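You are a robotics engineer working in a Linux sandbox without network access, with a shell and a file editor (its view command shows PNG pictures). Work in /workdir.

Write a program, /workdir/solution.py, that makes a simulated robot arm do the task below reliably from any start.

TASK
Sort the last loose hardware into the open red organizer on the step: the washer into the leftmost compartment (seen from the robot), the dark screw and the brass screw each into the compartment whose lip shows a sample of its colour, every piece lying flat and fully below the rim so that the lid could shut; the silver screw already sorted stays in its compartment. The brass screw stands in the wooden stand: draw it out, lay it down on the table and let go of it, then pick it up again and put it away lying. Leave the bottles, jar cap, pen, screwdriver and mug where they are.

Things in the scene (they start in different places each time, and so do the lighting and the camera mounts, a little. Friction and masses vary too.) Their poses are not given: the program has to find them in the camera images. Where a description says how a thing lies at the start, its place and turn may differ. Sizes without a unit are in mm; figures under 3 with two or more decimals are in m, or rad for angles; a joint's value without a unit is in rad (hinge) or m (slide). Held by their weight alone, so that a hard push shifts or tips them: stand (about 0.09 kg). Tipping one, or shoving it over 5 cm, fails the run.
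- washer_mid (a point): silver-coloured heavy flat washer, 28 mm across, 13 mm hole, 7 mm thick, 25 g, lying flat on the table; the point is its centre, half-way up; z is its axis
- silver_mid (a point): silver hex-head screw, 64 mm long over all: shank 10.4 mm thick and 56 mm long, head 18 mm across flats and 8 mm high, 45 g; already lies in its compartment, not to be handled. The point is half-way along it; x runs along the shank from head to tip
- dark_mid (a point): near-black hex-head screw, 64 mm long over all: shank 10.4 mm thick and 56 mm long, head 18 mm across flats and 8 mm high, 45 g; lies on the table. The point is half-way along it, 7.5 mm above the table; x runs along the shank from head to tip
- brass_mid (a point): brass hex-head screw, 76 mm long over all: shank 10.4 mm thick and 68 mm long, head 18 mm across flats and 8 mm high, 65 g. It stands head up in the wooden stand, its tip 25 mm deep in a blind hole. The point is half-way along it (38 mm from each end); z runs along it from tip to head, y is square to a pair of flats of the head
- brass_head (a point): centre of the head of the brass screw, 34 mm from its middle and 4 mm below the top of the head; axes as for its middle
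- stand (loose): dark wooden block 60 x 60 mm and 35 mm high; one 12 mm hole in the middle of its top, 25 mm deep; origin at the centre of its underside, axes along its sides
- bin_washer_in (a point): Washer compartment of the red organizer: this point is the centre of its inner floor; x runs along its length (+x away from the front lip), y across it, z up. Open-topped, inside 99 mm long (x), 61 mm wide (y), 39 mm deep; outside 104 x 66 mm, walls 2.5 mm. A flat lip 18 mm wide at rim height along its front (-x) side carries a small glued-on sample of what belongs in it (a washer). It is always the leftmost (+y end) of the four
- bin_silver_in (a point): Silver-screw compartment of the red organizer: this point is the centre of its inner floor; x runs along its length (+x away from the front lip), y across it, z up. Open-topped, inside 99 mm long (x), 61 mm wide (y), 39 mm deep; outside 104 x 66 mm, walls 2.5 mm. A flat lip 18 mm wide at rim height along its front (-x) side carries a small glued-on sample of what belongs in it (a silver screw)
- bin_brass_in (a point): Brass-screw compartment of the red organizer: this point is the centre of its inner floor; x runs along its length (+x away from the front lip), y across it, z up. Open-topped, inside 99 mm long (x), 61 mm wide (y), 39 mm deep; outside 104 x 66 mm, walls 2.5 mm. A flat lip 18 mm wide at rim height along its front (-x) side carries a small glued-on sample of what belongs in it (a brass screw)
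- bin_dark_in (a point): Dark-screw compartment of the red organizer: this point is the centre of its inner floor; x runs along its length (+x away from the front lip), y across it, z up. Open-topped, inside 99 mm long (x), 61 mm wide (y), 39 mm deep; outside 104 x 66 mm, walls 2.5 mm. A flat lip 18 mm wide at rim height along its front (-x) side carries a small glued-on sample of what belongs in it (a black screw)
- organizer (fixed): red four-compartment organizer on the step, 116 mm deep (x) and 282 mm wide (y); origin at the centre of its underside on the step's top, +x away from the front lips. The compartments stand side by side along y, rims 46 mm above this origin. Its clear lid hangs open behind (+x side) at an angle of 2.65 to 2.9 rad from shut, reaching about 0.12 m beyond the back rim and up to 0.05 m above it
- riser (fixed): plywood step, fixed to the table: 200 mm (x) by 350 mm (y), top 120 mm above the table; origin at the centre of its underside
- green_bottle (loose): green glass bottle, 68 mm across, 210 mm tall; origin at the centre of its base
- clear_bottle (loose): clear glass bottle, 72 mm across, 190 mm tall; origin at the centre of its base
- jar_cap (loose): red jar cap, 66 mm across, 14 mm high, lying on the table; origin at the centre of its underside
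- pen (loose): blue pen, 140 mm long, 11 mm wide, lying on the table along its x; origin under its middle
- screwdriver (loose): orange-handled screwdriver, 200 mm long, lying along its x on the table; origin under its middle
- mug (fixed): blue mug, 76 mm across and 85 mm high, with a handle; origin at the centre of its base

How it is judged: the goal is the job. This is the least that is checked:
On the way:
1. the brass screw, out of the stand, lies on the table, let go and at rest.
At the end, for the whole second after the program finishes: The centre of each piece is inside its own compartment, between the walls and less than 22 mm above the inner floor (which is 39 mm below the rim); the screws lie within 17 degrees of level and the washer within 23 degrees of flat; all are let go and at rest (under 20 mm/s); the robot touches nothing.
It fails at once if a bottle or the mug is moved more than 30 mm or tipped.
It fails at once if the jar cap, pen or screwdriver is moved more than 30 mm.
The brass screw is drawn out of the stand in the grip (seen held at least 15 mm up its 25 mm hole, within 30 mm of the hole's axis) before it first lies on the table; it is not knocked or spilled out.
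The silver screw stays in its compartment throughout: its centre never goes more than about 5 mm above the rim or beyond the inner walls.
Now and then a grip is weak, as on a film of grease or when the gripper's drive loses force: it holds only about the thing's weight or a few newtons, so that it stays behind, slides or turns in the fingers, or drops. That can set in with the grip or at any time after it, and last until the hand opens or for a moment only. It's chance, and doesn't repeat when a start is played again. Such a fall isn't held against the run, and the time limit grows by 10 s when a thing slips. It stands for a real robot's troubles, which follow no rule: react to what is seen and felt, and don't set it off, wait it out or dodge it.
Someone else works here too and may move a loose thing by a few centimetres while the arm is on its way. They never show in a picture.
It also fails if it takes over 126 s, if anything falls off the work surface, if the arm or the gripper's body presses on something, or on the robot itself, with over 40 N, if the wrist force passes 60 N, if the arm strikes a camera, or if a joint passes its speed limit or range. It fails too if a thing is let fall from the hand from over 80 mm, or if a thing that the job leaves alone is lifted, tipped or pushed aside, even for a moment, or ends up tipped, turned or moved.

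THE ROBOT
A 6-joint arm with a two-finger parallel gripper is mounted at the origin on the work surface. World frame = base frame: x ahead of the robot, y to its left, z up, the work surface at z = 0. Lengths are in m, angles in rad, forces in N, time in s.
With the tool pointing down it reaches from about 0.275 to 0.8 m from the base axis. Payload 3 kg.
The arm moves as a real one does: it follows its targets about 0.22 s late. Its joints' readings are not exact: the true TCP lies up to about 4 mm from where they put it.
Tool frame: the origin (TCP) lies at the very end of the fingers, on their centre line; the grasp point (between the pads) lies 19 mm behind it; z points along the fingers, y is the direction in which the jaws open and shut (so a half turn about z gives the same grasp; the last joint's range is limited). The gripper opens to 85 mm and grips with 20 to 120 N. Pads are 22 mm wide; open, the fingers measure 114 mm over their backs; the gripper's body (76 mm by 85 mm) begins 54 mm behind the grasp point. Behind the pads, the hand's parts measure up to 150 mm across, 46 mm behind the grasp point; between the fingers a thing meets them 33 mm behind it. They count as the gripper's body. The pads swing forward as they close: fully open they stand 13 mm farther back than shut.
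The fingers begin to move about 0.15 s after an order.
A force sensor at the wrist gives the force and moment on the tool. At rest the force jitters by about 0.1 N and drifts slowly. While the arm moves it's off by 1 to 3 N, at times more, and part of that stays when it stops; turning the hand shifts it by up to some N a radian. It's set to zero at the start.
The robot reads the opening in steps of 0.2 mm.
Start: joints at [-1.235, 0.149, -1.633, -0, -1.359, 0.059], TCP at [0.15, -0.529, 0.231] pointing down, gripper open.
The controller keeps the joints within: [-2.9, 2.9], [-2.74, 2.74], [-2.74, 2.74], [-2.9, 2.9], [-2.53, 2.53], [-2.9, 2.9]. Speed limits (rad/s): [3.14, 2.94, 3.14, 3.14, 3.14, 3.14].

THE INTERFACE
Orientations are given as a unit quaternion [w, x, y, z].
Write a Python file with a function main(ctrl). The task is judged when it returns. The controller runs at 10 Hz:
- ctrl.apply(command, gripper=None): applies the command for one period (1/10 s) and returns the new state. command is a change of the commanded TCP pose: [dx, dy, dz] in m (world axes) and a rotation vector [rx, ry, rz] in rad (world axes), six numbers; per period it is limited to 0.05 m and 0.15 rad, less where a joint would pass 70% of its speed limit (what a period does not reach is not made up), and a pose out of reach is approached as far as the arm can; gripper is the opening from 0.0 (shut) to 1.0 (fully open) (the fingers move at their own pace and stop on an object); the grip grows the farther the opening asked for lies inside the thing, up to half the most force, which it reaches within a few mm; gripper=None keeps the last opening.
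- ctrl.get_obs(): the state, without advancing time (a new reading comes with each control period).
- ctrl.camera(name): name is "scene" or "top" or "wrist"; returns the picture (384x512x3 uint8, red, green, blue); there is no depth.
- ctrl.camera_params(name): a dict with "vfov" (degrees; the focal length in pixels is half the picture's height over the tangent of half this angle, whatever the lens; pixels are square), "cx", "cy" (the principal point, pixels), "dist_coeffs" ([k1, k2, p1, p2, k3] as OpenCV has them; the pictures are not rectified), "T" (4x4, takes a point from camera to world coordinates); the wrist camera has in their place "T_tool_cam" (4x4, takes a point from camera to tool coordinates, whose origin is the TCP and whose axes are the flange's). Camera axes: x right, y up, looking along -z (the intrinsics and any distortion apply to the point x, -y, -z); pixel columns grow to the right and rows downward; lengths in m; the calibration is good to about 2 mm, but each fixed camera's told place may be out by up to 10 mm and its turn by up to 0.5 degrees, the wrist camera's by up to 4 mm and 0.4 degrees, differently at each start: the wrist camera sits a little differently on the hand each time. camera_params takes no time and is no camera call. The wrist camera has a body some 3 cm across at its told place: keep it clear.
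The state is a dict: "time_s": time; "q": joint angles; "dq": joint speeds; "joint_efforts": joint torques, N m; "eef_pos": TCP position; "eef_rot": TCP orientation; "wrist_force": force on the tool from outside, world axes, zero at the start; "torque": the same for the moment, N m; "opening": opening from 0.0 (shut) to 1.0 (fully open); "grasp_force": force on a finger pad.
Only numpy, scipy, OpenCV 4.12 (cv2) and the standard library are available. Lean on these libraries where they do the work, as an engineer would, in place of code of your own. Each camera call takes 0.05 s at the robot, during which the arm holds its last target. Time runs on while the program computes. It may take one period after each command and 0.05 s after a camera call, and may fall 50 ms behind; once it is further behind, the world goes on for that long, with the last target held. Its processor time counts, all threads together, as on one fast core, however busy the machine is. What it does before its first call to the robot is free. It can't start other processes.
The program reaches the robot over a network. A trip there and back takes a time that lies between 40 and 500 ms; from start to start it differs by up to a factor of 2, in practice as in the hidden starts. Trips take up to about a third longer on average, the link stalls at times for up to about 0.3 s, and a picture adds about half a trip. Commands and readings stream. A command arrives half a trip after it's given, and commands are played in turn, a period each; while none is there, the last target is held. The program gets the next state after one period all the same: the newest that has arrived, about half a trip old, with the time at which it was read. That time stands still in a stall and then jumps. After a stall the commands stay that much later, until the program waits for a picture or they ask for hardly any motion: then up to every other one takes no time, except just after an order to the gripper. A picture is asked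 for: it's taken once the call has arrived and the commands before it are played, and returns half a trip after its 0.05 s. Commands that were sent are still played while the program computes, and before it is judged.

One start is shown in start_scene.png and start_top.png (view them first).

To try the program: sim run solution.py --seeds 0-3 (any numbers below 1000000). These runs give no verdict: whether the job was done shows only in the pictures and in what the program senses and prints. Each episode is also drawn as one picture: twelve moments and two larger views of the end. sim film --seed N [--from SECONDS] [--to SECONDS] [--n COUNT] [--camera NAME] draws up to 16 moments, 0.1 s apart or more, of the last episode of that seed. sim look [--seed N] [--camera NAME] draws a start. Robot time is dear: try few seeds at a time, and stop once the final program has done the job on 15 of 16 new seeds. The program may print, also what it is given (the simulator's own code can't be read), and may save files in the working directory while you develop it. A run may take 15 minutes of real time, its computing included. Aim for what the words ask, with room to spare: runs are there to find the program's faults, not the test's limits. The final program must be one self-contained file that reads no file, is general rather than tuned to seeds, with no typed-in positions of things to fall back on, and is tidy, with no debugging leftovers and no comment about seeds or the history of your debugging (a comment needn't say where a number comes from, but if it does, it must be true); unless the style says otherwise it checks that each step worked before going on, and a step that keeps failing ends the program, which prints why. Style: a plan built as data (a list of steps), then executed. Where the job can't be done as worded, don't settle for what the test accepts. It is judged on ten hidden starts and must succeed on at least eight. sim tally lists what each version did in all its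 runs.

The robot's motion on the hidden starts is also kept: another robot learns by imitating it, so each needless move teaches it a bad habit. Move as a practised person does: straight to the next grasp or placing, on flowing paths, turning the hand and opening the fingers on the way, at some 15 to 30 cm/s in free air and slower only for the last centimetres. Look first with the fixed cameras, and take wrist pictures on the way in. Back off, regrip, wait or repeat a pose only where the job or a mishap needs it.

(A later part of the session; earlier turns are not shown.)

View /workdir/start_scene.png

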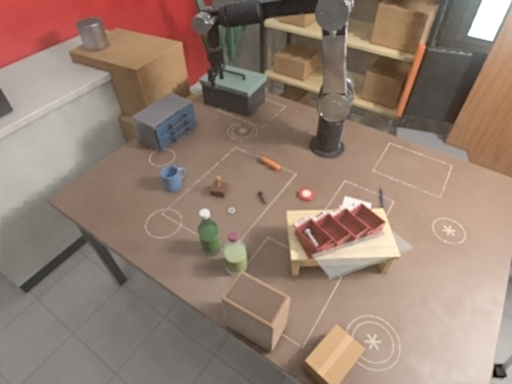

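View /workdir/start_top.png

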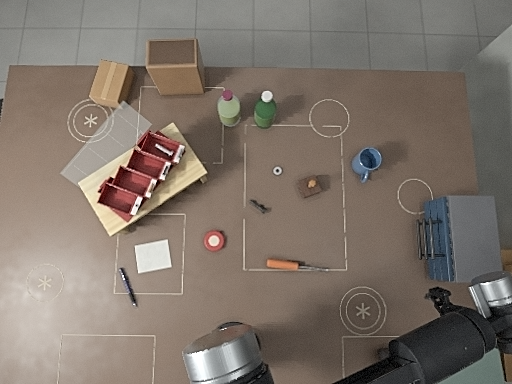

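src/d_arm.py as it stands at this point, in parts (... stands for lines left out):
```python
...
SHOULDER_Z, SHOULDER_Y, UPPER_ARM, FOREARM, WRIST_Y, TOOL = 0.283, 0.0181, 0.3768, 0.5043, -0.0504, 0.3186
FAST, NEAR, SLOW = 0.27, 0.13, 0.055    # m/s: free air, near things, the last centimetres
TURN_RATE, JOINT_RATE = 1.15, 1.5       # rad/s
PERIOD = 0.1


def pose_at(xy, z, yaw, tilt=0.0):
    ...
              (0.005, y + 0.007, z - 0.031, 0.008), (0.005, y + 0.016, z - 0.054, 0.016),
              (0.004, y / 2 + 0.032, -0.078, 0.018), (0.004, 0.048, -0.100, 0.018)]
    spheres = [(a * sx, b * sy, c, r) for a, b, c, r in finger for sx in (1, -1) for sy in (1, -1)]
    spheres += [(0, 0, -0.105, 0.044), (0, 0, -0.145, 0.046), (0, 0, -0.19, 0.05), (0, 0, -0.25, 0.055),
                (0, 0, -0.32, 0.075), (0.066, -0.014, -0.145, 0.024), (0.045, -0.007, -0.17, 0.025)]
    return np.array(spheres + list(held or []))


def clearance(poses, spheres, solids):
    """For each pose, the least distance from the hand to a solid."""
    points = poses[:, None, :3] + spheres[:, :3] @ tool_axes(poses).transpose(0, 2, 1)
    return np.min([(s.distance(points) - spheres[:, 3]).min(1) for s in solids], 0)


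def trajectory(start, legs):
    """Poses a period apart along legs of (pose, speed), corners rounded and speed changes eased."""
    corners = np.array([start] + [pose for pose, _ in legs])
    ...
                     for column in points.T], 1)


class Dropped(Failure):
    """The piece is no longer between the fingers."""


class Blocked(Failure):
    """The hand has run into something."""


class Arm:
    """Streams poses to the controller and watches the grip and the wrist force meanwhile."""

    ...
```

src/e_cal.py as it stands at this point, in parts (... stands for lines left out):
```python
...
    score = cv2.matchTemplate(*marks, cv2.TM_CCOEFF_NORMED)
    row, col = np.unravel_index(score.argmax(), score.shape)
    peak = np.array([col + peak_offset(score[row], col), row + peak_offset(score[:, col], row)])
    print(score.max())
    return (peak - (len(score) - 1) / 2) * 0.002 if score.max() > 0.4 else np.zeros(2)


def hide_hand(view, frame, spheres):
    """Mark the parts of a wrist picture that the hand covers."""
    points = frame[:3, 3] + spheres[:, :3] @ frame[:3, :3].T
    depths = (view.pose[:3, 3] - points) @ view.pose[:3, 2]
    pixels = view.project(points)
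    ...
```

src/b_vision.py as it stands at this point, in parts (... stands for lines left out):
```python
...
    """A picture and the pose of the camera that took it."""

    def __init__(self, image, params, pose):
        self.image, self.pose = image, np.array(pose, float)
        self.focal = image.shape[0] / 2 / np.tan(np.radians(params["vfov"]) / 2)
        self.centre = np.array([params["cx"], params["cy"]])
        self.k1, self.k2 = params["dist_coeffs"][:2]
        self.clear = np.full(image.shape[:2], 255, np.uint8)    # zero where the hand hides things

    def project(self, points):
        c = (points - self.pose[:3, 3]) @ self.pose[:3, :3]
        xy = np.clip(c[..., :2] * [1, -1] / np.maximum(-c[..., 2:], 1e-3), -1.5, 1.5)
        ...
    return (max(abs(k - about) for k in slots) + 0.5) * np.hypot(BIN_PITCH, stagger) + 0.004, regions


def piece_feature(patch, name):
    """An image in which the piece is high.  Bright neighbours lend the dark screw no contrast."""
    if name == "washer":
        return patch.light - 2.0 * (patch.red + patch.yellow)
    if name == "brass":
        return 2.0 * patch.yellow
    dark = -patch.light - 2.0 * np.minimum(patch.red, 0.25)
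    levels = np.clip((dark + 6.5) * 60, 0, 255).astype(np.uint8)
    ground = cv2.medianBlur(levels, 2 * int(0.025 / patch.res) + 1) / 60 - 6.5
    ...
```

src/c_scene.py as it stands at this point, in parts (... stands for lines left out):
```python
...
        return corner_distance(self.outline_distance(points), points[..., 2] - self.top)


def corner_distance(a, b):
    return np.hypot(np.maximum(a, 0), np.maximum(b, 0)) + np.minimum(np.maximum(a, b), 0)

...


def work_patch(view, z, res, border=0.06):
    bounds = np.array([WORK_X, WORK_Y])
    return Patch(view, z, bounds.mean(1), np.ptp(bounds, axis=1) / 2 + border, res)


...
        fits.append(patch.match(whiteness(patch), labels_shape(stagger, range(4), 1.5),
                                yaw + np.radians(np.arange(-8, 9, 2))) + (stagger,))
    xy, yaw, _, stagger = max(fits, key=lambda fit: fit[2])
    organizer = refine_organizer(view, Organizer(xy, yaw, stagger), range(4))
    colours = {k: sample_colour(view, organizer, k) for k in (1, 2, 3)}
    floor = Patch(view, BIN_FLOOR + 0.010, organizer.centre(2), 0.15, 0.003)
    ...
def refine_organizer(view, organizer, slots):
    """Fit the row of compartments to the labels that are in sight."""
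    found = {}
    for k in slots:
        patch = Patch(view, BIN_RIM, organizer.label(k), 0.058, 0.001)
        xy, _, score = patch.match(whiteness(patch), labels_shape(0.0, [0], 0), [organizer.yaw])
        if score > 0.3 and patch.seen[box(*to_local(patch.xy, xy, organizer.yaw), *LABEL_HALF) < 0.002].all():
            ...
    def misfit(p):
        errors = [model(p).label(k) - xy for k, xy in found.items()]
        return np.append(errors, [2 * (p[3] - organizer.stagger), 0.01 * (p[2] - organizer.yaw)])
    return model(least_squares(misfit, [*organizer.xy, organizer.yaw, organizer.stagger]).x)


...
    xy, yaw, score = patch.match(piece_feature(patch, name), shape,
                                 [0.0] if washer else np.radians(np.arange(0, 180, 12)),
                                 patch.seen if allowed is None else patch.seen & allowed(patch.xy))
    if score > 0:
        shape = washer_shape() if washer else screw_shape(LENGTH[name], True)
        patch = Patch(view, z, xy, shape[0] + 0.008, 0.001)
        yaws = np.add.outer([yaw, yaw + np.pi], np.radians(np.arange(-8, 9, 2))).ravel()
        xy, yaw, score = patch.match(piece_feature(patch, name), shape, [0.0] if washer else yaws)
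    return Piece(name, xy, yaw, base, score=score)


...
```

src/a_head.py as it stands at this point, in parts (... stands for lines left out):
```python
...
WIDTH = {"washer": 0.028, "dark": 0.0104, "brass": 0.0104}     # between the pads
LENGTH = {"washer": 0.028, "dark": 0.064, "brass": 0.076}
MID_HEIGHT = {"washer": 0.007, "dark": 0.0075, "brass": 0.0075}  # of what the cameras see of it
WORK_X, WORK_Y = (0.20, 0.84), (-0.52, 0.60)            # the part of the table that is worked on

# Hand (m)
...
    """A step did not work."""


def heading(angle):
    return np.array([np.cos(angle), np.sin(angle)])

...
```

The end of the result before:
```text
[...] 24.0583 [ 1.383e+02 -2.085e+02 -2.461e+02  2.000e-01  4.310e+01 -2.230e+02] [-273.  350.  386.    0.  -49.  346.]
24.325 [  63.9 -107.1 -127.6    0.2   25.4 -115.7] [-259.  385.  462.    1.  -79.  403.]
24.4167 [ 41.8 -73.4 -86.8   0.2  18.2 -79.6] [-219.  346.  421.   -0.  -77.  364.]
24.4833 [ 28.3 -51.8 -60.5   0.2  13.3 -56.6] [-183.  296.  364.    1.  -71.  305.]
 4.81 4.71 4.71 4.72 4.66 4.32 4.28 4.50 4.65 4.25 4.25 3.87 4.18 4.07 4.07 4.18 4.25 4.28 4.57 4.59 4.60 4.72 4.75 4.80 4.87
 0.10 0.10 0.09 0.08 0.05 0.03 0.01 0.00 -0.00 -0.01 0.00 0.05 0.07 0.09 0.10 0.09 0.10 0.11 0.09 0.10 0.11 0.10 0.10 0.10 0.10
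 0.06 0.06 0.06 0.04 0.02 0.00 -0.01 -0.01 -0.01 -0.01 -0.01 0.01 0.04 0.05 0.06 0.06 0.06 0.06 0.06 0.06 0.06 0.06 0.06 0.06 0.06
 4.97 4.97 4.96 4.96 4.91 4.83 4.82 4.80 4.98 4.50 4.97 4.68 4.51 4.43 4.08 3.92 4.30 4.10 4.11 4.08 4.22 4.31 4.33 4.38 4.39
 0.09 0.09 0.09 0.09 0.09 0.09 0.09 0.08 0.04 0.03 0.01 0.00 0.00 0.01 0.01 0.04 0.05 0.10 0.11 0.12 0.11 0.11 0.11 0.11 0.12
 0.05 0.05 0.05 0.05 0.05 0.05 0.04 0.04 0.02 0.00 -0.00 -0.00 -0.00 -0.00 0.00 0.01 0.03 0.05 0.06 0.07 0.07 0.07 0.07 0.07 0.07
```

```bash
cd /workdir; python3 - <<'E'
s=open('src/d_arm.py').read()
a=s.index("def trajectory(");b=s.index("class Dropped")
s=s[:a]+'''def rounded_path(start, legs):
    """Poses along legs of (pose, speed) with the corners rounded, and the speed between them."""
    corners = np.array([start] + [pose for pose, _ in legs])
    lengths = np.linalg.norm(np.diff(corners[:, :3], axis=0), axis=1) + 1e-9
    points, speeds = [corners[:1]], []
    t = np.linspace(0, 1, 7)[1:, None]
    for i, (corner, speed) in enumerate(legs):
        turning = i + 1 < len(legs)
        cut = min(0.45 * lengths[i], 0.45 * lengths[i + 1], 0.08) if turning else 0.0
        entry = corner + (corners[i] - corner) * cut / lengths[i]
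        points.append((1 - t) * points[-1][-1] + t * entry)
        speeds += [speed] * len(t)
        if turning:
            leave = corner + (corners[i + 2] - corner) * cut / lengths[i + 1]
            points.append((1 - t) ** 2 * entry + 2 * t * (1 - t) * corner + t ** 2 * leave)
            speeds += list(np.linspace(speed, legs[i + 1][1], len(t)))
    return np.vstack(points), np.array(speeds)


def trajectory(start, legs):
    """Targets a period apart.  They ease the changes of speed and lead the arm, which lags."""
    points, speeds = rounded_path(start, legs)
    steps = np.diff(points, axis=0)
    times = np.r_[0, np.cumsum(np.max([np.linalg.norm(steps[:, :3], axis=1) / speeds,
                                       np.linalg.norm(steps[:, 3:], axis=1) / TURN_RATE,
                                       abs(np.diff(joints(points)[0], axis=0)).max(1) / JOINT_RATE], 0))]
    lags = np.linspace(0, 0.45, 19)
    weights = np.hanning(len(lags))
    weights += LEAD * np.gradient(weights, lags)
    ticks = np.arange(1, np.ceil((times[-1] + lags[-1]) / PERIOD) + 1) * PERIOD
    return np.stack([np.interp(ticks[:, None] - lags, times, column) @ weights / weights.sum()
                     for column in points.T], 1)


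def route(start, first, last, spheres, solids):
    """The shortest of some arcs that joins the legs `first` to the legs `last` with room to spare."""
    a, b = first[-1][0] if first else start, last[0][0]
    inward = -(a + b) * [1, 1, 0, 0, 0] / np.linalg.norm((a + b)[:2])
    options = [[]]
    for z in max(a[2], b[2]) + np.array([0.0, 0.035, 0.07, 0.12, 0.18]):
        for detour in (0.0, 0.06):
            for shares in ((0.25,), (0.75,), (0.2, 0.8), (0.0, 0.7), (0.3, 1.0), (0.0, 1.0)):
                vias = [a + s * (b - a) + detour * inward for s in shares]
                options.append([(np.r_[v[:2], z, v[3:]], FAST) for v in vias])
    options.sort(key=lambda vias: np.linalg.norm(
        np.diff([a] + [v for v, _ in vias] + [b], axis=0)[:, :3], axis=1).sum())
    ends = [(poses[:, :2], clearance(poses, spheres, solids).min()) for poses in (
        rounded_path(start, first)[0], rounded_path(b, last[1:])[0])]
    best = -np.inf, None
    for vias in options:
        legs = first + vias + last
        poses = rounded_path(start, legs)[0][::2]
        wanted = np.min([room - 0.003 + 0.3 * np.linalg.norm(poses[:, None, :2] - xy, axis=2).min(1)
                         for xy, room in ends] + [np.full(len(poses), ROOM)], 0)
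        spare = (clearance(poses, spheres, solids) - wanted).min()
        if spare > best[0] and joints(poses)[1].all():
            best = spare, legs
        if best[0] >= 0:
            break
    if best[0] < 0.008 - ROOM:
        raise Failure("no clear path was found")
    return best[1]


'''+s[b:]
s=s.replace("PERIOD = 0.1\n","PERIOD, LEAD = 0.1, 0.08                # s\nROOM = 0.025                            # m: the clearance aimed for\n")
s=s.replace('''    spheres += [(0, 0, -0.105, 0.044), (0, 0, -0.145, 0.046), (0, 0, -0.19, 0.05), (0, 0, -0.25, 0.055),
                (0, 0, -0.32, 0.075), (0.066, -0.014, -0.145, 0.024), (0.045, -0.007, -0.17, 0.025)]
    return np.array(spheres + list(held or []))''','''    spheres += [(0, 0, -0.103, 0.041), (0, 0, -0.13, 0.043), (0, 0, -0.16, 0.046), (0, 0, -0.20, 0.05),
                (0, 0, -0.25, 0.055), (0, 0, -0.32, 0.075),
                (0.066, -0.014, -0.145, 0.024), (0.045, -0.007, -0.17, 0.025)]
    return np.array(spheres + list(held))''').replace("held=None","held=()")
s=s.replace('''    return np.min([(s.distance(points) - spheres[:, 3]).min(1) for s in solids], 0)''','''    room = np.full(len(poses), 0.06)
    low, high = points.min((0, 1)), points.max((0, 1))
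    for solid in solids:
        away = np.linalg.norm(solid.xy - np.clip(solid.xy, low[:2], high[:2]))
        if away < np.hypot(*solid.half) + solid.radius + 0.1 and low[2] < solid.top + 0.06:
            room = np.minimum(room, (solid.distance(points) - spheres[:, 3]).min(1))
    return room''').replace("the least distance from the hand to a solid.","the least distance from the hand to a solid, up to 6 cm.")
s=s[:s.index("class Dropped")]+'''class Blocked(Failure):
    """The hand has run into something."""


class Arm:
    """Streams poses to the controller and watches the grip and the wrist force meanwhile."""

    def __init__(self, ctrl):
        self.ctrl = ctrl
        self.state = ctrl.get_obs()
        self.rotation = Rotation.from_quat(self.state["eef_rot"], scalar_first=True)
        x_axis = self.rotation.apply([1, 0, 0])
        self.pose = np.r_[self.state["eef_pos"], np.arctan2(x_axis[1], x_axis[0]), 0.0]
        self.lens = ctrl.camera_params("wrist")
        self.mount_errors = []
        self.grip = None        # what the hand holds
        self.lost_at = None     # where it was when it last lost its hold

    @property
    def gap(self):
        return self.state["opening"] * STROKE

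    def spheres(self, gap=None):
        return hand_spheres(self.gap if gap is None else gap, self.grip.spheres() if self.grip else ())

    def send(self, pose, gap=None):
        rotation = Rotation.from_matrix(tool_axes(pose))
        command = np.r_[pose[:3] - self.pose[:3], (rotation * self.rotation.inv()).as_rotvec()]
        self.pose, self.rotation = pose, rotation
        self.state = self.ctrl.apply(command, None if gap is None else gap / STROKE)

    def hold(self, periods):
        for _ in range(periods):
            self.send(self.pose)

    def move(self, legs, gap=None):
        """Follow the legs, setting the fingers on the way; a lost piece or a collision ends the move."""
        force, trail = self.state["wrist_force"], [self.pose]
        for pose in trajectory(self.pose, legs):
            self.send(pose, gap)
            gap = None
            trail.append(pose)
            if np.linalg.norm(self.state["wrist_force"] - force) > 14:
                for earlier in trail[-2:-9:-1]:
                    self.send(earlier)
                raise Blocked("the hand ran into something")
            if self.grip and not self.holds(self.grip.name):
                for share in (0.6, 0.3):
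                    self.send(self.pose + share * (trail[-1] - trail[-2]))
                self.check_grip()

    def holds(self, name):
        return WIDTH[name] - 0.004 < self.gap < max(WIDTH[name] + 0.004, 0.022)

    def check_grip(self):
        if not self.holds(self.grip.name):
            self.grip, self.lost_at = None, np.array(self.state["eef_pos"])
            raise Failure("the piece slipped out of the fingers")

    def close(self, grip):
        """Wait for the fingers, which have been told to shut, to come to rest on the piece."""
        wide = last = self.gap
        for _ in range(20):
            time = self.state["time_s"]
            self.hold(1)
            still = abs(self.gap - last) < 0.0003 and self.state["time_s"] > time + 0.04
            if self.gap < wide - 0.002 and (still or self.state["grasp_force"] > 15):
                break
            last = self.gap
        if not self.holds(grip.name):
            raise Failure(f"the fingers shut to {1000 * self.gap:.0f} mm, not on the piece")
        self.grip = grip

    def let_go(self, gap):
        self.grip = None
        self.send(self.pose, gap)
        self.hold(2)

    def look(self, settle=2):
        """A wrist picture; open fingers in it also serve to calibrate the camera's mount."""
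        self.hold(settle)
        image = self.ctrl.camera("wrist")
        self.state = self.ctrl.get_obs()
        if self.gap > 0.031 and len(self.mount_errors) < 4:
            error = mount_error(image, self.lens, self.gap)
            self.mount_errors += [] if error is None else [error]
        mount = np.array(self.lens["T_tool_cam"])
        mount[:3, 3] += np.median(self.mount_errors, 0) if self.mount_errors else 0
        frame = np.eye(4)
        frame[:3, :3] = Rotation.from_quat(self.state["eef_rot"], scalar_first=True).as_matrix()
        frame[:3, 3] = self.state["eef_pos"]
        view = View(image, self.lens, frame @ mount)
        view.hand = frame
        hide_hand(view, self.spheres())
        return view


'''
open('src/d_arm.py','w').write(s)

s=open('src/e_cal.py').read()
s=s.replace("    print(score.max())\n","").replace("def hide_hand(view, frame, spheres)","def hide_hand(view, spheres)").replace("points = frame[:3, 3] + spheres[:, :3] @ frame[:3, :3].T","points = view.hand[:3, 3] + spheres[:, :3] @ view.hand[:3, :3].T")
open('src/e_cal.py','w').write(s)

s=open('src/b_vision.py').read()
s=s.replace("    # zero where the hand hides things\n","    # zero where the hand hides things\n        self.hand = None                                        # the tool's pose, in a wrist view\n")
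s=s.replace('''        return 2.0 * patch.yellow
''','''        return 2.5 * np.minimum(patch.yellow, 1.3 * patch.red)
    if fine:
        return -0.2 * patch.light - 3.0 * (np.minimum(patch.red, 0.2) + np.minimum(patch.yellow, 0.1))
''').replace("def piece_feature(patch, name):","def piece_feature(patch, name, fine=False):").replace('''"""An image in which the piece is high.  Bright neighbours lend the dark screw no contrast."""''','''"""An image in which the piece is high.

    The dark screw is found by being darker than its ground, then told from its shadow by its greyness.
    """''')
open('src/b_vision.py','w').write(s)

s=open('src/c_scene.py').read()
a=s.index("    if score > 0:\n        shape");b=s.index("    return Piece(name, xy, yaw, base")
s=s[:a]+'''    if score > SEEN[name] and view.hand is not None:
        shape = washer_shape() if washer else screw_shape(LENGTH[name], True)
        patch = Patch(view, z, xy, shape[0] + 0.010, 0.0013)
        feature = piece_feature(patch, name, fine=True)
        if not washer:
            yaw = patch.match(feature, shape, np.add.outer([yaw, yaw + np.pi], [-0.14, 0, 0.14]).ravel())[1]
        xy, yaw, _ = patch.match(feature, shape, [0.0] if washer else yaw + np.linspace(-0.07, 0.07, 5))
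'''+s[b:]
s=s.replace("for k in slots:\n        patch = Patch(view, BIN_RIM, organizer.label(k), 0.058, 0.001)","for k in slots:\n        patch = Patch(view, BIN_RIM, organizer.label(k), 0.054, 0.001)")
s=s.replace("organizer.stagger]).x)",'organizer.stagger],\n                               loss="cauchy", f_scale=0.001, x_scale=[1, 1, 10, 1]).x)')
s=s.replace("    return model(least_squares(misfit, [*organizer.xy,","    shift = np.median([xy - organizer.label(k) for k, xy in found.items()], 0)\n    return model(least_squares(misfit, [*(organizer.xy + shift),")
s=s.replace("Organizer(xy, yaw, stagger)","Organizer(xy, wrap(yaw), stagger)")
open('src/c_scene.py','w').write(s)
s=open('src/a_head.py').read()
s=s.replace("WORK_X, WORK_Y =",'''BALANCE = 0.005                                         # from a screw's middle towards its head
SEEN = {"washer": 0.3, "dark": 0.16, "brass": 0.12}     # least contrast that counts as a sighting
WORK_X, WORK_Y =''')
open('src/a_head.py','w').write(s)
E
cat > src/f_job.py <<'E'
# --------------------------------------------------------------------------------------- job

TIP_HEIGHT = 0.002      # of the fingertips above what a piece lies on, when they grip it
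DRAW_TILT, LAY_TILT = np.radians(45), np.radians(-42)   # the screw then slopes as it does lying
DRAW_Z = 0.0475         # of the TCP, with the pads between the stand and the screw's head
DRAW_AHEAD = 0.0015     # of the TCP beyond the screw's axis


@dataclass
class Grip:
    """How a piece sits in the hand: its middle and its axis in the tool frame."""
    name: str
    middle: np.ndarray
    axis: np.ndarray
    tilt: float

    @classmethod
    def of(cls, piece, pose):
        axes = tool_axes(pose)
        if piece.standing:
            middle, axis = np.r_[piece.xy, BRASS_HEAD_Z - 0.034], np.array([0, 0, 1.0])
        else:
            middle, axis = np.r_[piece.xy, piece.base + 0.007], np.r_[heading(pose[3]), 0]
        return cls(piece.name, (middle - pose[:3]) @ axes * [1, 0, 1], axis @ axes, pose[4])

    def spheres(self):
        if self.name == "washer":
            return [(*(self.middle + s * 0.008 * self.axis), 0.007) for s in (-1, 1)]
        half = LENGTH[self.name] / 2 - 0.006
        return [(*(self.middle + s * half * self.axis), 0.008) for s in np.linspace(-1, 1, 7)]

    def pose_over(self, xy, base, yaw, tilt, drop):
        """The hand pose that holds the piece's middle over xy, `drop` higher than it would lie."""
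        pose = pose_at(xy, base + 0.007 + drop, yaw, tilt)
        pose[:3] -= tool_axes(pose) @ self.middle
        return pose

    def is_true(self, view):
        """Whether the piece's front end shows in the picture about where it should."""
        hand_view = View(view.image, view.params, np.linalg.inv(view.hand) @ view.pose)
        along, across = np.arange(0.013, 0.062, 0.001), np.linspace(-0.003, 0.003, 5)
        points = self.middle + (along[:, None, None] - self.middle[0]) * self.axis + np.outer(across, [0, 1, 0])
        light, red, yellow = (c.mean(1) for c in log_colours(hand_view.sample(points)[0]))
        if self.name == "dark":
            on = (red + yellow < 0.07) & (light < np.log(170))
        else:
            on = np.minimum(yellow, 1.3 * red) > 0.14
        end = self.middle[0] + LENGTH[self.name] / 2
        return on[along < end - 0.007].mean() > 0.6


def lying_grasps(piece, toward):
    """Grasps of a lying piece as (poses, awkwardness).  The jaws turn a screw that is met askew."""
    if piece.name == "washer":
        turns = [(toward + t, 0.0) for t in np.radians(np.arange(-130, 131, 10))]
        point = piece.xy
    else:
        near = toward + wrap(piece.yaw - toward, np.pi)
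        turns = [(near + half + skew, 4 * abs(skew))
                 for half in (-np.pi, 0, np.pi) for skew in np.radians([0, -14, 14, -28, 28])]
        point = piece.xy - BALANCE * heading(piece.yaw)
    poses, awkwardness = [], []
    for yaw, extra in turns:
        for tilt in np.radians([0, -10, 10, -20, 20]):
            pose = pose_at(point, piece.base + TIP_HEIGHT + PAD_HALF * abs(np.sin(tilt)), yaw, tilt)
            poses.append(moved(pose, 0.018 * tilt, -pad_setback(WIDTH[piece.name])))
            awkwardness.append(extra + 4 * abs(tilt))
    return np.array(poses), np.array(awkwardness)


def shifted(poses, ahead=0.0, up=0.0):
    return np.array([moved(pose, ahead, up) for pose in poses])


def crowding(room):
    """What it costs, in radians of turning, to have less room than is aimed for."""
    return 8 * (np.maximum(ROOM - room, 0) / ROOM) ** 2


class Job:
    """What is known of the table, and the steps that the plan is made of."""

    def __init__(self, ctrl):
        self.ctrl, self.arm = ctrl, Arm(ctrl)
        self.home = self.arm.pose
        self.top_shift = np.zeros(2)
        self.pieces = {}
        self.brass_has_lain = False
        self.misses = dict.fromkeys(WIDTH, 0)
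        self.doubted = set()

    # -- what is where

    def top_view(self):
        params = self.ctrl.camera_params("top")
        view = View(self.ctrl.camera("top"), params, params["T"])
        view.pose[:2, 3] -= self.top_shift
        return view

    def survey(self, _):
        """Map the table from the top camera, lined up with the wrist camera."""
        view = self.top_view()
        self.top_shift += top_error(view, self.arm.look(0))
        view.pose[:2, 3] = self.ctrl.camera_params("top")["T"][:2, 3] - self.top_shift
        self.organizer = find_organizer(view)
        self.step = find_step(view, self.organizer)
        self.clutter = find_bottles(view) + find_mug(view)
        self.clutter += find_low_clutter(view, self.clutter + [self.step] + self.organizer.solids())
        known = self.clutter + [self.step] + self.organizer.solids()
        brass = find_standing(view, *WORK_AREA, 0.003, lambda xy: in_reach(xy) & ~hidden(view, xy, BRASS_HEAD_Z, known))
        self.stand = Solid(brass.xy, STAND_TOP, 0.042)
        self.pieces = {"brass": brass}
        for name in ("washer", "dark"):
            self.pieces[name] = self.find_on(view, name, 0.0, *WORK_AREA, 0.003)
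        for name, piece in self.pieces.items():
            if piece.score < 0.6 * SEEN[name]:
                raise Failure(f"the {name} piece is not in the top picture")

    def solids(self, without=None, base=0.0, opened=None):
        """Everything in the hand's way, but for one piece and the surface that is worked on."""
        solids = self.clutter + self.organizer.solids(opened) + BOUNDS
        solids += [s for s in (self.step, self.stand) if not 0 <= base - s.top < 0.01]
        return solids + [s for name, piece in self.pieces.items() if name != without for s in piece.solids()]

    def slot_of(self, piece):
        inside = [k for k in range(4) if piece.base == BIN_FLOOR and self.organizer.inside(k, piece.xy)]
        return inside[0] if inside else None

    def find_on(self, view, name, base, centre, reach, res):
        """Look for a piece on one kind of surface: table, stand, step or compartment floors."""
        def allowed(xy):
            if base == BIN_FLOOR:
                return np.any([self.organizer.inside(k, xy, -0.004) for k in range(4)], 0)
            if base == STAND_TOP:
                return self.stand.outline_distance(xy) < -0.012
            others = self.clutter + self.organizer.solids()
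            if base == STEP_TOP:
                return (self.step.outline_distance(xy) < 0) & ~hidden(view, xy, base + 0.007, others)
            return in_reach(xy) & ~hidden(view, xy, 0.007, others + [self.step, self.stand], 0.002)
        return find_lying(view, name, base, centre, reach, res, allowed)

    def find_anywhere(self, view, name, centre, reach):
        found = [self.find_on(view, name, 0.0, centre, reach, 0.003),
                 self.find_on(view, name, STEP_TOP, self.step.xy, 0.19, 0.003),
                 self.find_on(view, name, BIN_FLOOR, self.organizer.centre(1.5), 0.15, 0.002)]
        if name == "brass" and not self.brass_has_lain:
            found.append(self.find_on(view, name, STAND_TOP, self.stand.xy, 0.03, 0.002))
            standing = find_standing(view, self.stand.xy, 0.015, 0.002)
            if standing.score > 1.2 * SEEN[name] and self.in_stand(view, standing):
                return standing
        best = max(found, key=lambda piece: piece.score)
        return best if best.score > 1.3 * SEEN[name] else None

    @staticmethod
    def in_stand(view, piece):
        """Whether brass shows all the way from the head down to the stand."""
        shank = np.array([[[*piece.xy, z] for z in np.linspace(STAND_TOP + 0.005, BRASS_HEAD_Z, 12)]])
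        return np.mean(log_colours(view.sample(shank)[0])[2] > 0.14) > 0.7

    def search(self, name):
        """Find a piece that has gone astray: from above where it was last, then with the top camera."""
        xy = self.pieces[name].xy if name in self.pieces else self.arm.lost_at[:2]
        self.pieces.pop(name, None)
        up = [(moved(self.arm.pose, up=0.04), NEAR)] if self.arm.pose[2] < BIN_RIM + 0.02 else []
        self.travel(up, [(moved(pose_at(xy, 0.245, self.arm.pose[3]), -0.05), FAST)])
        piece = self.find_anywhere(self.arm.look(), name, xy, 0.22)
        if piece is None:
            self.travel([], [(self.home, FAST)])
            self.arm.hold(2)
            piece = self.find_anywhere(self.top_view(), name, *WORK_AREA)
        if piece is None:
            raise GiveUp(f"the {name} piece is nowhere to be seen")
        self.pieces[name] = piece

    # -- moving

    def plan(self, first, last, gap=None, **around):
        return route(self.arm.pose, first, last, self.arm.spheres(gap), self.solids(**around))

    def travel(self, first, last, gap=None, **around):
        self.arm.move(self.plan(first, last, gap, **around), gap)

    def put_yaw(self, name):
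        """Screws go lengthwise into a compartment; the washer is wider, so the jaws go lengthwise."""
        return self.organizer.yaw - (np.pi / 2 if name == "washer" else 0)

    def bin_view_pose(self, name, tilt):
        k = self.organizer.slots[name]
        front = self.organizer.label(k) - (0.032 if name == "washer" else 0.042) * heading(self.organizer.yaw)
        return pose_at(front, BIN_RIM + 0.055, self.put_yaw(name), tilt)

    def choose_grasp(self, piece):
        """(grasp, opening, viewpoint) with room to spare and the least turning of the hand."""
        poses, cost = lying_grasps(piece, self.put_yaw(piece.name))
        fine = joints(poses)[1]
        cost += abs(poses[:, 3] - self.arm.pose[3]) + abs(poses[:, 3] - self.put_yaw(piece.name))
        order = [i for i in np.argsort(cost) if fine[i]]
        solids = self.solids(piece.name, piece.base, self.slot_of(piece))
        best = np.inf, None
        for batch in (order[:8], order[8:]):
            for spare, extra in ((0.022, 0.0), (0.012, 0.7)):
                if not batch or cost[batch[0]] + extra >= best[0]:
                    continue
                gap = WIDTH[piece.name] + spare
                room = np.min([clearance(shifted(poses[batch], up=up), hand_spheres(gap), solids)
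                               for up in (0, 0.035, 0.07)], 0)
                total = np.where(room > 0.001, cost[batch] + extra + crowding(room), np.inf)
                if total.min() < best[0]:
                    best = total.min(), (poses[batch[total.argmin()]], gap)
        if best[1] is None:
            raise Failure("there is no room for the hand at the piece")
        grasp, gap = best[1]
        views = np.array([moved(grasp, -back - 0.07 * np.tan(grasp[4]), up)
                          for up in (0.075, 0.12) for back in (0.025, 0.0)] + [moved(grasp, up=0.075)])
        room = clearance(views, hand_spheres(gap), solids)
        return grasp, gap, views[np.argmin(crowding(room) + 0.1 * np.arange(len(views)))]

    def free_spot(self, grip, tilt, drop):
        """A hand pose that lays the piece on open table, where it can be picked up again."""
        here, goal = self.arm.pose, self.bin_view_pose(grip.name, 0.0)
        xs, ys = np.meshgrid(np.arange(0.34, 0.70, 0.03), np.arange(-0.42, 0.10, 0.03))
        spots = np.c_[xs.ravel(), ys.ravel()]
        solids = self.solids(grip.name)
        spots = spots[np.min([s.outline_distance(spots) for s in solids], 0) > 0.055]
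        spots = spots[np.argsort(np.linalg.norm(spots - here[:2], axis=1))[:40]]
        if not len(spots):
            raise Failure("there is no free place on the table")
        poses = np.vstack([grip.pose_over((0, 0), 0.0, yaw, tilt, drop) + np.pad(spots, ((0, 0), (0, 3)))
                           for yaw in here[3] + np.radians([0, -25, 25, -50, 50, -80, 80])])
        q, fine = joints(poses)
        cost = abs(q - joints(here[None])[0]).max(1) + 0.5 * abs(poses[:, 3] - here[3]) \
            + 0.5 * abs(poses[:, 3] - goal[3]) + np.where(fine, 0, np.inf) \
            + 4 * sum(np.linalg.norm(poses[:, :2] - end[:2], axis=1) for end in (here, here, goal))
        best = np.inf, None
        for batch in np.array_split(np.argsort(cost), 7):
            if cost[batch[0]] >= best[0]:
                break
            room = np.minimum(clearance(poses[batch], self.arm.spheres(0.034), solids),
                              clearance(poses[batch] * [1, 1, 1, 1, 0], hand_spheres(0.034), solids)) - 0.008
            total = np.where(room > 0, cost[batch] + crowding(room), np.inf)
            if total.min() < best[0]:
                best = total.min(), poses[batch[total.argmin()]]
        if best[1] is None:
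            raise Failure("there is no free place on the table")
        return best[1]

    def way_out(self):
        """Legs that take the fingers straight up if they are down among things."""
        pose = self.arm.pose
        if any(self.organizer.inside(k, pose) for k in range(4)) and pose[2] < BIN_RIM + 0.01:
            return [(moved(pose, up=BIN_RIM + 0.04 - pose[2]), NEAR)]
        on_step = self.step.outline_distance(pose) < 0
        return [(moved(pose, up=0.04), NEAR)] if pose[2] < 0.06 + on_step * STEP_TOP else []

    def shut_on(self, piece, grasp):
        self.arm.send(grasp, 0.0)
        self.arm.close(Grip.of(piece, grasp))
        del self.pieces[piece.name]

    # -- the steps

    def pick_up(self, name):
        piece = self.pieces[name]
        grasp, gap, viewpoint = self.choose_grasp(piece)
        above = self.arm.pose[2] > viewpoint[2] + 0.03
        last = [(moved(viewpoint, up=0.03), FAST), (viewpoint, NEAR)] if above else [(viewpoint, FAST)]
        self.travel(self.way_out(), last, gap, opened=self.slot_of(piece))
        piece = self.find_on(self.arm.look(), name, piece.base, piece.xy, 0.06, 0.0025)
        if piece.score < SEEN[name]:
            raise Lost("the piece is not where it was")
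        self.pieces[name] = piece
        self.brass_has_lain |= name == "brass" and piece.base == 0
        grasp, gap, _ = self.choose_grasp(piece)
        grasp = moved(grasp, up=-0.001 * min(self.misses[name], 2))
        depth = 0.06 if piece.base == BIN_FLOOR else 0.035
        self.travel([], [(moved(grasp, up=depth), NEAR), (moved(grasp, up=0.015), NEAR), (grasp, SLOW)],
                    gap, without=name, base=piece.base, opened=self.slot_of(piece))
        try:
            self.shut_on(piece, grasp)
        except Failure:
            self.misses[name] += 1
            self.arm.let_go(gap)
            raise
        self.source = piece

    def put_away(self, name):
        arm, grip, k = self.arm, self.arm.grip, self.organizer.slots[name]
        if name == "brass" and not self.brass_has_lain:
            raise Failure("it has not lain on the table yet")
        tilt = 0.0 if name == "washer" else grip.tilt
        viewpoint = self.bin_view_pose(name, tilt)
        run_in = viewpoint - 0.03 * (viewpoint - arm.pose) * [1, 1, 0, 0, 0] / np.linalg.norm((viewpoint - arm.pose)[:2])
        self.travel(self.way_out(), [(run_in, FAST), (viewpoint, NEAR)], opened=self.slot_of(self.source))
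        view = arm.look()
        arm.check_grip()
        self.organizer = refine_organizer(view, self.organizer, [j for j in range(4) if abs(j - k) < 2])
        if name != "washer":
            self.check_sample(view, name)
            if name not in self.doubted and not grip.is_true(view):
                self.doubted.add(name)
                raise Failure("the screw has turned or slid in the fingers")
        drop = 0.004 + 0.014 * abs(np.sin(grip.tilt - tilt))
        release = grip.pose_over(self.organizer.centre(k), BIN_FLOOR, self.put_yaw(name), tilt, drop)
        arm.move([(moved(release, up=0.075), FAST), (moved(release, up=0.048), NEAR),
                  (moved(release, up=0.02), NEAR), (release, SLOW)])
        self.pieces[name] = Piece(name, self.organizer.centre(k), self.organizer.yaw, BIN_FLOOR)
        arm.let_go(WIDTH[name] + 0.008)
        outside = moved(release, up=0.08)
        outside[:2] -= (0.015 if name == "washer" else 0.04) * heading(self.organizer.yaw)
        arm.move([(moved(release, up=0.055), NEAR), (outside, NEAR)])
        piece = self.find_on(arm.look(0), name, BIN_FLOOR, self.organizer.centre(k), 0.035, 0.002)
        if piece.score < SEEN[name] or self.slot_of(piece) != k:
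            raise Lost("the piece is not lying in its compartment")
        self.pieces[name] = piece

    def check_sample(self, view, name):
        """Confirm the colour on the lip from close by; if it is another, read the other lips."""
        def colour(k):
            darkness, yellowness = sample_colour(view, self.organizer, k)
            return "brass" if yellowness > 0.08 else "dark" if darkness > 0.45 else "silver"
        slots = self.organizer.slots
        if colour(slots[name]) != name:
            self.organizer = refine_organizer(view, self.organizer, (1, 2, 3))
            slots.update({colour(k): k for k in (1, 2, 3)})
            raise Replan("the sample on the lip has another colour")

    def draw_out(self, name):
        arm = self.arm

        def grasps(piece, yaws):
            return np.array([moved(pose_at(piece.xy, DRAW_Z, yaw, DRAW_TILT), DRAW_AHEAD) for yaw in yaws])

        def choose(piece):
            poses = grasps(piece, arm.pose[3] + np.radians(np.arange(-200, 201, 10)))
            solids = self.solids(name, STAND_TOP)
            room = np.min([clearance(shifted(poses, *shift), hand_spheres(0.04), solids)
                           for shift in ((0, 0), (-0.04, 0.03), (-0.065, 0.08))], 0) - 0.008
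            q, fine = joints(poses)
            cost = abs(q - joints(arm.pose[None])[0]).max(1) + 0.5 * abs(poses[:, 3] - self.put_yaw(name))
            cost = np.where(fine & joints(shifted(poses, -0.065, 0.08))[1] & (room > -0.005), cost + crowding(room), np.inf)
            if cost.min() == np.inf:
                raise Failure("there is no room for the hand at the stand")
            return poses[cost.argmin()]

        viewpoint = moved(choose(self.pieces[name]), -0.065, 0.08)
        self.travel(self.way_out(), [(moved(viewpoint, -0.01, 0.03), FAST), (viewpoint, NEAR)], 0.04)
        view = arm.look()
        piece = find_standing(view, self.stand.xy, 0.06, 0.001)
        if piece.score < SEEN[name] or not self.in_stand(view, piece):
            raise Lost("the screw is not standing where it was")
        self.pieces[name], self.stand.xy = piece, piece.xy
        grasp = choose(piece)
        self.travel([], [(moved(grasp, -0.035, 0.028), NEAR), (moved(grasp, -0.012, 0.010), NEAR), (grasp, SLOW)],
                    without=name, base=STAND_TOP)
        try:
            self.shut_on(piece, grasp)
        except Failure:
            arm.let_go(0.04)
            raise
        self.source = piece

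    def lay_down(self, name):
        arm, grip = self.arm, self.arm.grip
        pose = self.free_spot(grip, LAY_TILT, 0.0)
        pose[2] = PAD_HALF * abs(np.sin(LAY_TILT)) + TIP_HEIGHT
        self.lower_and_release([(moved(arm.pose, up=0.02), SLOW), (moved(arm.pose, up=0.065), NEAR)], pose)

    def set_down(self):
        """Put a piece that sits badly in the fingers on the table, from high enough if it hangs."""
        grip = self.arm.grip
        hang = LENGTH[grip.name] / 2 + BALANCE if grip.name in self.doubted else 0.004
        self.lower_and_release(self.way_out(), self.free_spot(grip, grip.tilt, hang))

    def lower_and_release(self, first, pose):
        grip = self.arm.grip
        try:
            self.travel(first, [(moved(pose, up=0.05), FAST), (moved(pose, up=0.022), NEAR), (pose, SLOW)])
        except Blocked:
            if self.arm.pose[2] > 0.07 or np.linalg.norm((self.arm.pose - pose)[:2]) > 0.02:
                raise
        axes = tool_axes(pose)
        self.pieces[grip.name] = Piece(grip.name, (pose[:3] + axes @ grip.middle)[:2], pose[3] + np.pi)
        self.arm.let_go(WIDTH[grip.name] + 0.022)

    def recover(self, name, failure):
        """Sort out a failed step; returns the action to go on with, or None if the piece is home."""
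        arm = self.arm
        if arm.grip:
            if isinstance(failure, Replan):
                return "put away"
            self.set_down()
        elif name not in self.pieces and np.linalg.norm(
                arm.lost_at - [*self.source.xy, self.source.base]) < 0.05 + self.source.standing * 0.04:
            self.pieces[name] = self.source
        elif name not in self.pieces or isinstance(failure, Lost):
            self.search(name)
            if self.slot_of(self.pieces[name]) == self.organizer.slots[name]:
                return None
        return "draw out" if self.pieces[name].standing else "pick up"


ACTIONS = {"survey": Job.survey, "pick up": Job.pick_up, "put away": Job.put_away,
           "draw out": Job.draw_out, "lay down": Job.lay_down}

PLAN = [
    ("survey", "table"),
    ("pick up", "washer"), ("put away", "washer"),
    ("pick up", "dark"), ("put away", "dark"),
    ("draw out", "brass"), ("lay down", "brass"), ("pick up", "brass"), ("put away", "brass"),
]
MOST_FAILURES = 5       # for one thing


def main(ctrl):
    job, failures, index, pending = Job(ctrl), {}, 0, None
    while index < len(PLAN):
        action, name = PLAN[index]
        try:
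            if pending and action != "survey":
                resume = job.recover(name, pending)
                index = PLAN.index((resume, name)) if resume else PLAN.index(("put away", name)) + 1
            else:
                ACTIONS[action](job, name)
                index += 1
            pending = None
        except Failure as failure:
            pending = failure
            failures[name] = failures.get(name, 0) + 1
            print(f"{job.arm.state['time_s']:.1f} s, {action} {name}: {failure}")
            if isinstance(failure, GiveUp) or failures[name] >= MOST_FAILURES:
                print(f"Stopping: '{action} {name}' cannot be done.")
                return
    print("All three pieces lie in their compartments.")
E
python3 - <<'E'
s=open('src/a_head.py').read()
s=s.replace('''def heading(''','''class Lost(Failure):
    """A piece has to be searched for."""


class Replan(Failure):
    """The piece is well held, but belongs elsewhere."""


class Blocked(Failure):
    """The hand has run into something."""


class GiveUp(Failure):
    """Trying again would not help."""


def heading(''',1)
s=s.replace('''WORK_X, WORK_Y = (0.20, 0.84), (-0.52, 0.60)            # the part of the table that is worked on''','''WORK_AREA = np.array([0.52, 0.04]), np.array([0.32, 0.56])  # centre and half size: what is searched''')
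open('src/a_head.py','w').write(s)
s=open('src/d_arm.py').read()
s=s.replace('''class Blocked(Failure):
    """The hand has run into something."""


''','')
open('src/d_arm.py','w').write(s)
s=open('src/b_vision.py').read()
s=s.replace("self.image, self.pose = image, np.array(pose, float)","self.image, self.params, self.pose = image, params, np.array(pose, float)")
open('src/b_vision.py','w').write(s)
s=open('src/c_scene.py').read()
s=s.replace('''    bounds = np.array([WORK_X, WORK_Y])
    return Patch(view, z, bounds.mean(1), np.ptp(bounds, axis=1) / 2 + border, res)''','''    return Patch(view, z, WORK_AREA[0], WORK_AREA[1] + border, res)''')
s=s.replace('''def corner_distance''','''# The robot's own column, and the unsurveyed ground beyond the work area, which is kept clear of.
BOUNDS = [Solid(np.zeros(2), 0.6, 0.09),
          Solid(WORK_AREA[0] + [WORK_AREA[1][0] + 0.2, 0], 0.15, 0, (0.2, 1.0)),
          Solid(WORK_AREA[0] - [0, WORK_AREA[1][1] + 0.22], 0.15, 0, (1.0, 0.2))]


def corner_distance''')
open('src/c_scene.py','w').write(s)
E
cat > dev_tail.py <<'E'


# ---- dev logging
import pickle, time as _t
_main = main
class _Rec:
    def __init__(s,c): s.c=c; s.log=[]; s.pics=[]
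    def apply(s,cmd,g=None):
        o=s.c.apply(cmd,g); s.log.append((np.array(cmd),g,o)); return o
    def get_obs(s): return s.c.get_obs()
    def camera_params(s,n): return s.c.camera_params(n)
    def camera(s,n):
        im=s.c.camera(n); s.pics.append((n,im,s.c.get_obs(),len(s.log))); return im
def _wrap(f,fmt):
    def g(*a,**k):
        r=f(*a,**k); print('   .',fmt(a,r)); return r
    return g
np.set_printoptions(precision=3,suppress=True,linewidth=200)
_pf=lambda a,r:(r.name,r.xy,round(np.degrees(r.yaw)),r.base,round(r.score,2))
find_lying=_wrap(find_lying,_pf); find_standing=_wrap(find_standing,_pf)
for _k in list(ACTIONS):
    def _mk(k,f):
        def g(job,name):
            f(job,name); s=job.arm.state; print('%.1f %s %s'%(s['time_s'],k,name),job.arm.pose,'gap %.1f F %.0f'%(job.arm.gap*1e3,s['grasp_force']))
        return g
    ACTIONS[_k]=_mk(_k,ACTIONS[_k])
def main(ctrl):
    r=_Rec(ctrl)
    try: _main(r)
    finally:
        P={c:ctrl.camera_params(c) for c in('top','wrist')}; n='%05d'%(int(P['top']['T'][0,3]*1e6)%100000)
        pickle.dump(dict(P=P,log=r.log,pics=r.pics),open('d/run_%s.pkl'%n,'wb')); print('log',n)
E
cat > build.sh <<'E'
cat src/a_head.py src/b_vision.py src/c_scene.py src/e_cal.py src/d_arm.py src/f_job.py > solution.py; cat solution.py dev_tail.py > dev.py
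E
sh build.sh
cat > t_plan.py <<'E'
# offline: plans with perfect wrist perception
import pickle,time,sys,glob
import solution as S
from solution import *
np.set_printoptions(precision=3,suppress=True,linewidth=200)
class C:
    def __init__(s,d): s.d=d;s.o=dict(d['obs']);s.n=0
    def get_obs(s): return s.o
    def camera_params(s,n): return s.d[n+'_p']
    def camera(s,n): return s.d['top']
    def apply(s,c,g=None):
        s.n+=1;s.o=dict(s.o);s.o['time_s']=s.n/10
        assert np.linalg.norm(c[:3])<.05 and np.linalg.norm(c[3:])<.15,c
        if g is not None: s.o['opening']=max(g,WIDTH[s.name]/STROKE);s.o['grasp_force']=60*(g==0)
        return s.o
S.top_error=lambda *a:np.zeros(2)
r0=S.refine_organizer;f0=S.find_standing;route0=S.route
for f in sys.argv[1:]:
    c=C(pickle.load(open(f,'rb')));S.refine_organizer=r0;S.find_standing=f0
    j=Job(c);j.arm.look=lambda n=2:j.arm.hold(n+5);t=time.process_time();j.survey(0);print(f,'survey %.2f'%(time.process_time()-t),[round(p.score,2) for p in j.pieces.values()])
    S.refine_organizer=lambda v,o,k:o;j.check_sample=lambda *a:0;Grip.is_true=lambda *a:True
    j.find_on=lambda v,n,*a:replace(j.pieces[n],score=1);S.find_standing=lambda *a:replace(j.pieces['brass'],score=1);j.in_stand=lambda *a:True
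    rooms=[]
    def rt(start,first,last,sp,so):
        legs=route0(start,first,last,sp,so);T=trajectory(start,legs);rooms.append((round(clearance(T,sp,so).min()*1e3),len(legs)-len(first)-len(last)));return legs
    S.route=rt
    for a,n in PLAN[1:]:
        c.name=n;t=time.process_time();rooms.clear()
        try: ACTIONS[a](j,n)
        except Failure as e: print('   FAIL',a,n,e);break
        p=j.arm.pose;print('   %5.1f %s %s'%(c.n/10,a,n),p[:3],np.degrees(p[3:]).round(),rooms,'cpu %.2f'%(time.process_time()-t))
E
python3 t_plan.py d/seed{0,1,2,6,7,11,12,13}.pkl
```

```text
d/seed0.pkl survey 1.41 [0.15, 0.63, 0.37]
     7.4 pick up washer [ 0.518 -0.13   0.001] [-30.   0.] [(60, 0), (55, 0)] cpu 0.11
    13.9 put away washer [0.501 0.278 0.212] [-20.   0.] [(53, 0)] cpu 0.06
    20.7 pick up dark [ 0.428 -0.171  0.002] [96.  0.] [(29, 0), (20, 0)] cpu 0.10
    27.4 put away dark [0.597 0.171 0.213] [70.  0.] [(27, 0)] cpu 0.06
    34.4 draw out brass [ 0.538 -0.295  0.048] [70. 45.] [(44, 0), (53, 0)] cpu 0.12
    37.6 lay down brass [ 0.58  -0.18   0.009] [ 70. -42.] [(-27, 0)] cpu 0.07
    43.1 pick up brass [ 0.582 -0.175  0.002] [70.  0.] [(7, 0), (60, 0)] cpu 0.09
    49.6 put away brass [0.653 0.14  0.213] [70.  0.] [(42, 0)] cpu 0.06
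d/seed1.pkl survey 1.20 [0.2, 0.56, 0.45]
     7.7 pick up washer [ 0.492 -0.005  0.001] [-22.   0.] [(60, 0), (60, 0)] cpu 0.06
    14.1 put away washer [0.377 0.345 0.212] [-12.   0.] [(44, 0)] cpu 0.04
    21.2 pick up dark [ 0.565 -0.213  0.002] [120.   0.] [(28, 0), (25, 0)] cpu 0.08
    28.3 put away dark [0.428 0.283 0.213] [78.  0.] [(35, 0)] cpu 0.05
    35.5 draw out brass [ 0.46  -0.242  0.048] [78. 45.] [(45, 0), (60, 0)] cpu 0.10
    38.7 lay down brass [ 0.52  -0.15   0.009] [ 78. -42.] [(-27, 0)] cpu 0.05
    44.2 pick up brass [ 0.521 -0.145  0.002] [78.  0.] [(7, 0), (50, 0)] cpu 0.09
    50.8 put away brass [0.547 0.23  0.213] [78.  0.] [(32, 0)] cpu 0.06
d/seed2.pkl survey 1.42 [0.16, 0.55, 0.32]
     7.2 pick up washer [ 0.479 -0.135  0.005] [24. 20.] [(60, 0), (20, 0)] cpu 0.25
    13.7 put away washer [0.461 0.145 0.219] [-36.   0.] [(20, 1)] cpu 0.07
    20.3 pick up dark [ 0.396 -0.327  0.002] [-48.   0.] [(28, 0), (60, 0)] cpu 0.11
    27.2 put away dark [0.486 0.08  0.213] [54.  0.] [(53, 0)] cpu 0.06
    34.1 draw out brass [ 0.553 -0.431  0.048] [ 4. 45.] [(42, 0), (35, 0)] cpu 0.08
    37.4 lay down brass [ 0.55  -0.3    0.009] [  4. -42.] [(-27, 0)] cpu 0.04
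    42.9 pick up brass [ 0.555 -0.3    0.002] [4. 0.] [(7, 0), (44, 0)] cpu 0.06
    49.3 put away brass [ 0.568 -0.024  0.213] [54.  0.] [(52, 0)] cpu 0.04
d/seed6.pkl survey 1.42 [0.19, 0.59, 0.19]
     7.0 pick up washer [ 0.433 -0.185  0.001] [-36.   0.] [(54, 0), (28, 0)] cpu 0.11
    13.3 put away washer [0.439 0.156 0.212] [-26.   0.] [(32, 0)] cpu 0.06
    19.9 pick up dark [ 0.575 -0.288  0.002] [60.  0.] [(36, 1), (60, 0)] cpu 0.11
    26.4 put away dark [0.524 0.039 0.213] [64.  0.] [(30, 0)] cpu 0.07
    33.2 draw out brass [ 0.525 -0.42   0.048] [ 4. 45.] [(44, 0), (47, 0)] cpu 0.12
    36.5 lay down brass [ 0.52  -0.3    0.009] [  4. -42.] [(-27, 0)] cpu 0.06
    42.0 pick up brass [ 0.525 -0.3    0.002] [4. 0.] [(7, 0), (34, 0)] cpu 0.09
    48.4 put away brass [0.577 0.004 0.213] [64.  0.] [(45, 0)] cpu 0.06
d/seed7.pkl survey 1.43 [0.15, 0.61, 0.42]
     7.1 pick up washer [ 0.516 -0.256  0.001] [-35.   0.] [(60, 0), (32, 0)] cpu 0.11
    14.0 put away washer [0.461 0.263 0.212] [-25.   0.] [(33, 0)] cpu 0.06
    20.1 pick up dark [ 0.442 -0.084  0.002] [-24.   0.] [(39, 1), (60, 0)] cpu 0.11
    26.8 put away dark [0.602 0.115 0.213] [65.  0.] [(33, 0)] cpu 0.06
    33.6 draw out brass [ 0.559 -0.35   0.048] [-5. 45.] [(45, 0), (20, 0)] cpu 0.12
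    37.1 lay down brass [ 0.55  -0.21   0.009] [ -5. -42.] [(-27, 0)] cpu 0.07
    42.6 pick up brass [ 0.555 -0.21   0.002] [-5.  0.] [(7, 0), (52, 0)] cpu 0.09
    49.2 put away brass [0.552 0.158 0.213] [65.  0.] [(37, 0)] cpu 0.06
d/seed11.pkl survey 1.44 [0.17, 0.4, 0.32]
     7.4 pick up washer [ 0.564 -0.104  0.005] [-136.  -20.] [(44, 0), (20, 0)] cpu 0.26
    14.5 put away washer [0.441 0.236 0.219] [-36.   0.] [(19, 1)] cpu 0.14
    20.8 pick up dark [ 0.444 -0.049  0.004] [48. 10.] [(34, 1), (25, 0)] cpu 0.11
    27.2 put away dark [0.47  0.159 0.215] [54. 10.] [(26, 1)] cpu 0.09
    34.3 draw out brass [ 0.568 -0.369  0.048] [34. 45.] [(44, 0), (33, 0)] cpu 0.12
    37.5 lay down brass [ 0.61  -0.27   0.009] [ 34. -42.] [(-27, 0)] cpu 0.07
    43.0 pick up brass [ 0.614 -0.267  0.002] [34.  0.] [(7, 0), (42, 0)] cpu 0.09
    49.6 put away brass [0.555 0.06  0.213] [54.  0.] [(18, 1)] cpu 0.07
d/seed12.pkl survey 1.60 [0.18, 0.56, 0.38]
     7.3 pick up washer [ 0.434 -0.102  0.001] [-37.   0.] [(60, 0), (57, 0)] cpu 0.12
    13.5 put away washer [0.516 0.188 0.212] [-27.   0.] [(51, 0)] cpu 0.07
    20.0 pick up dark [ 0.589 -0.275  0.002] [-36.   0.] [(39, 1), (7, 0)] cpu 0.16
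    26.9 put away dark [0.651 0.034 0.213] [63.  0.] [(10, 0)] cpu 0.07
    33.6 draw out brass [ 0.589 -0.349  0.048] [43. 45.] [(44, 0), (37, 0)] cpu 0.13
    36.8 lay down brass [ 0.52  -0.24   0.009] [ 43. -42.] [(-27, 0)] cpu 0.06
    42.3 pick up brass [ 0.524 -0.237  0.002] [43.  0.] [(7, 0), (44, 0)] cpu 0.10
    48.8 put away brass [0.603 0.079 0.213] [63.  0.] [(42, 0)] cpu 0.06
d/seed13.pkl survey 1.53 [0.18, 0.62, 0.32]
     7.4 pick up washer [ 0.466 -0.092  0.001] [-42.   0.] [(60, 0), (41, 0)] cpu 0.12
    14.3 put away washer [0.494 0.417 0.212] [-32.   0.] [(41, 0)] cpu 0.06
    20.7 pick up dark [ 0.466 -0.002  0.002] [0. 0.] [(21, 0), (55, 0)] cpu 0.10
    27.1 put away dark [0.609 0.243 0.213] [58.  0.] [(47, 0)] cpu 0.07
    33.9 draw out brass [ 0.539 -0.158  0.048] [58. 45.] [(45, 0), (60, 0)] cpu 0.12
    37.1 lay down brass [ 0.58  -0.03   0.009] [ 58. -42.] [(-27, 0)] cpu 0.07
    42.6 pick up brass [ 0.583 -0.026  0.002] [58.  0.] [(7, 0), (60, 0)] cpu 0.09
    49.3 put away brass [0.527 0.351 0.213] [58.  0.] [(22, 0)] cpu 0.07
```

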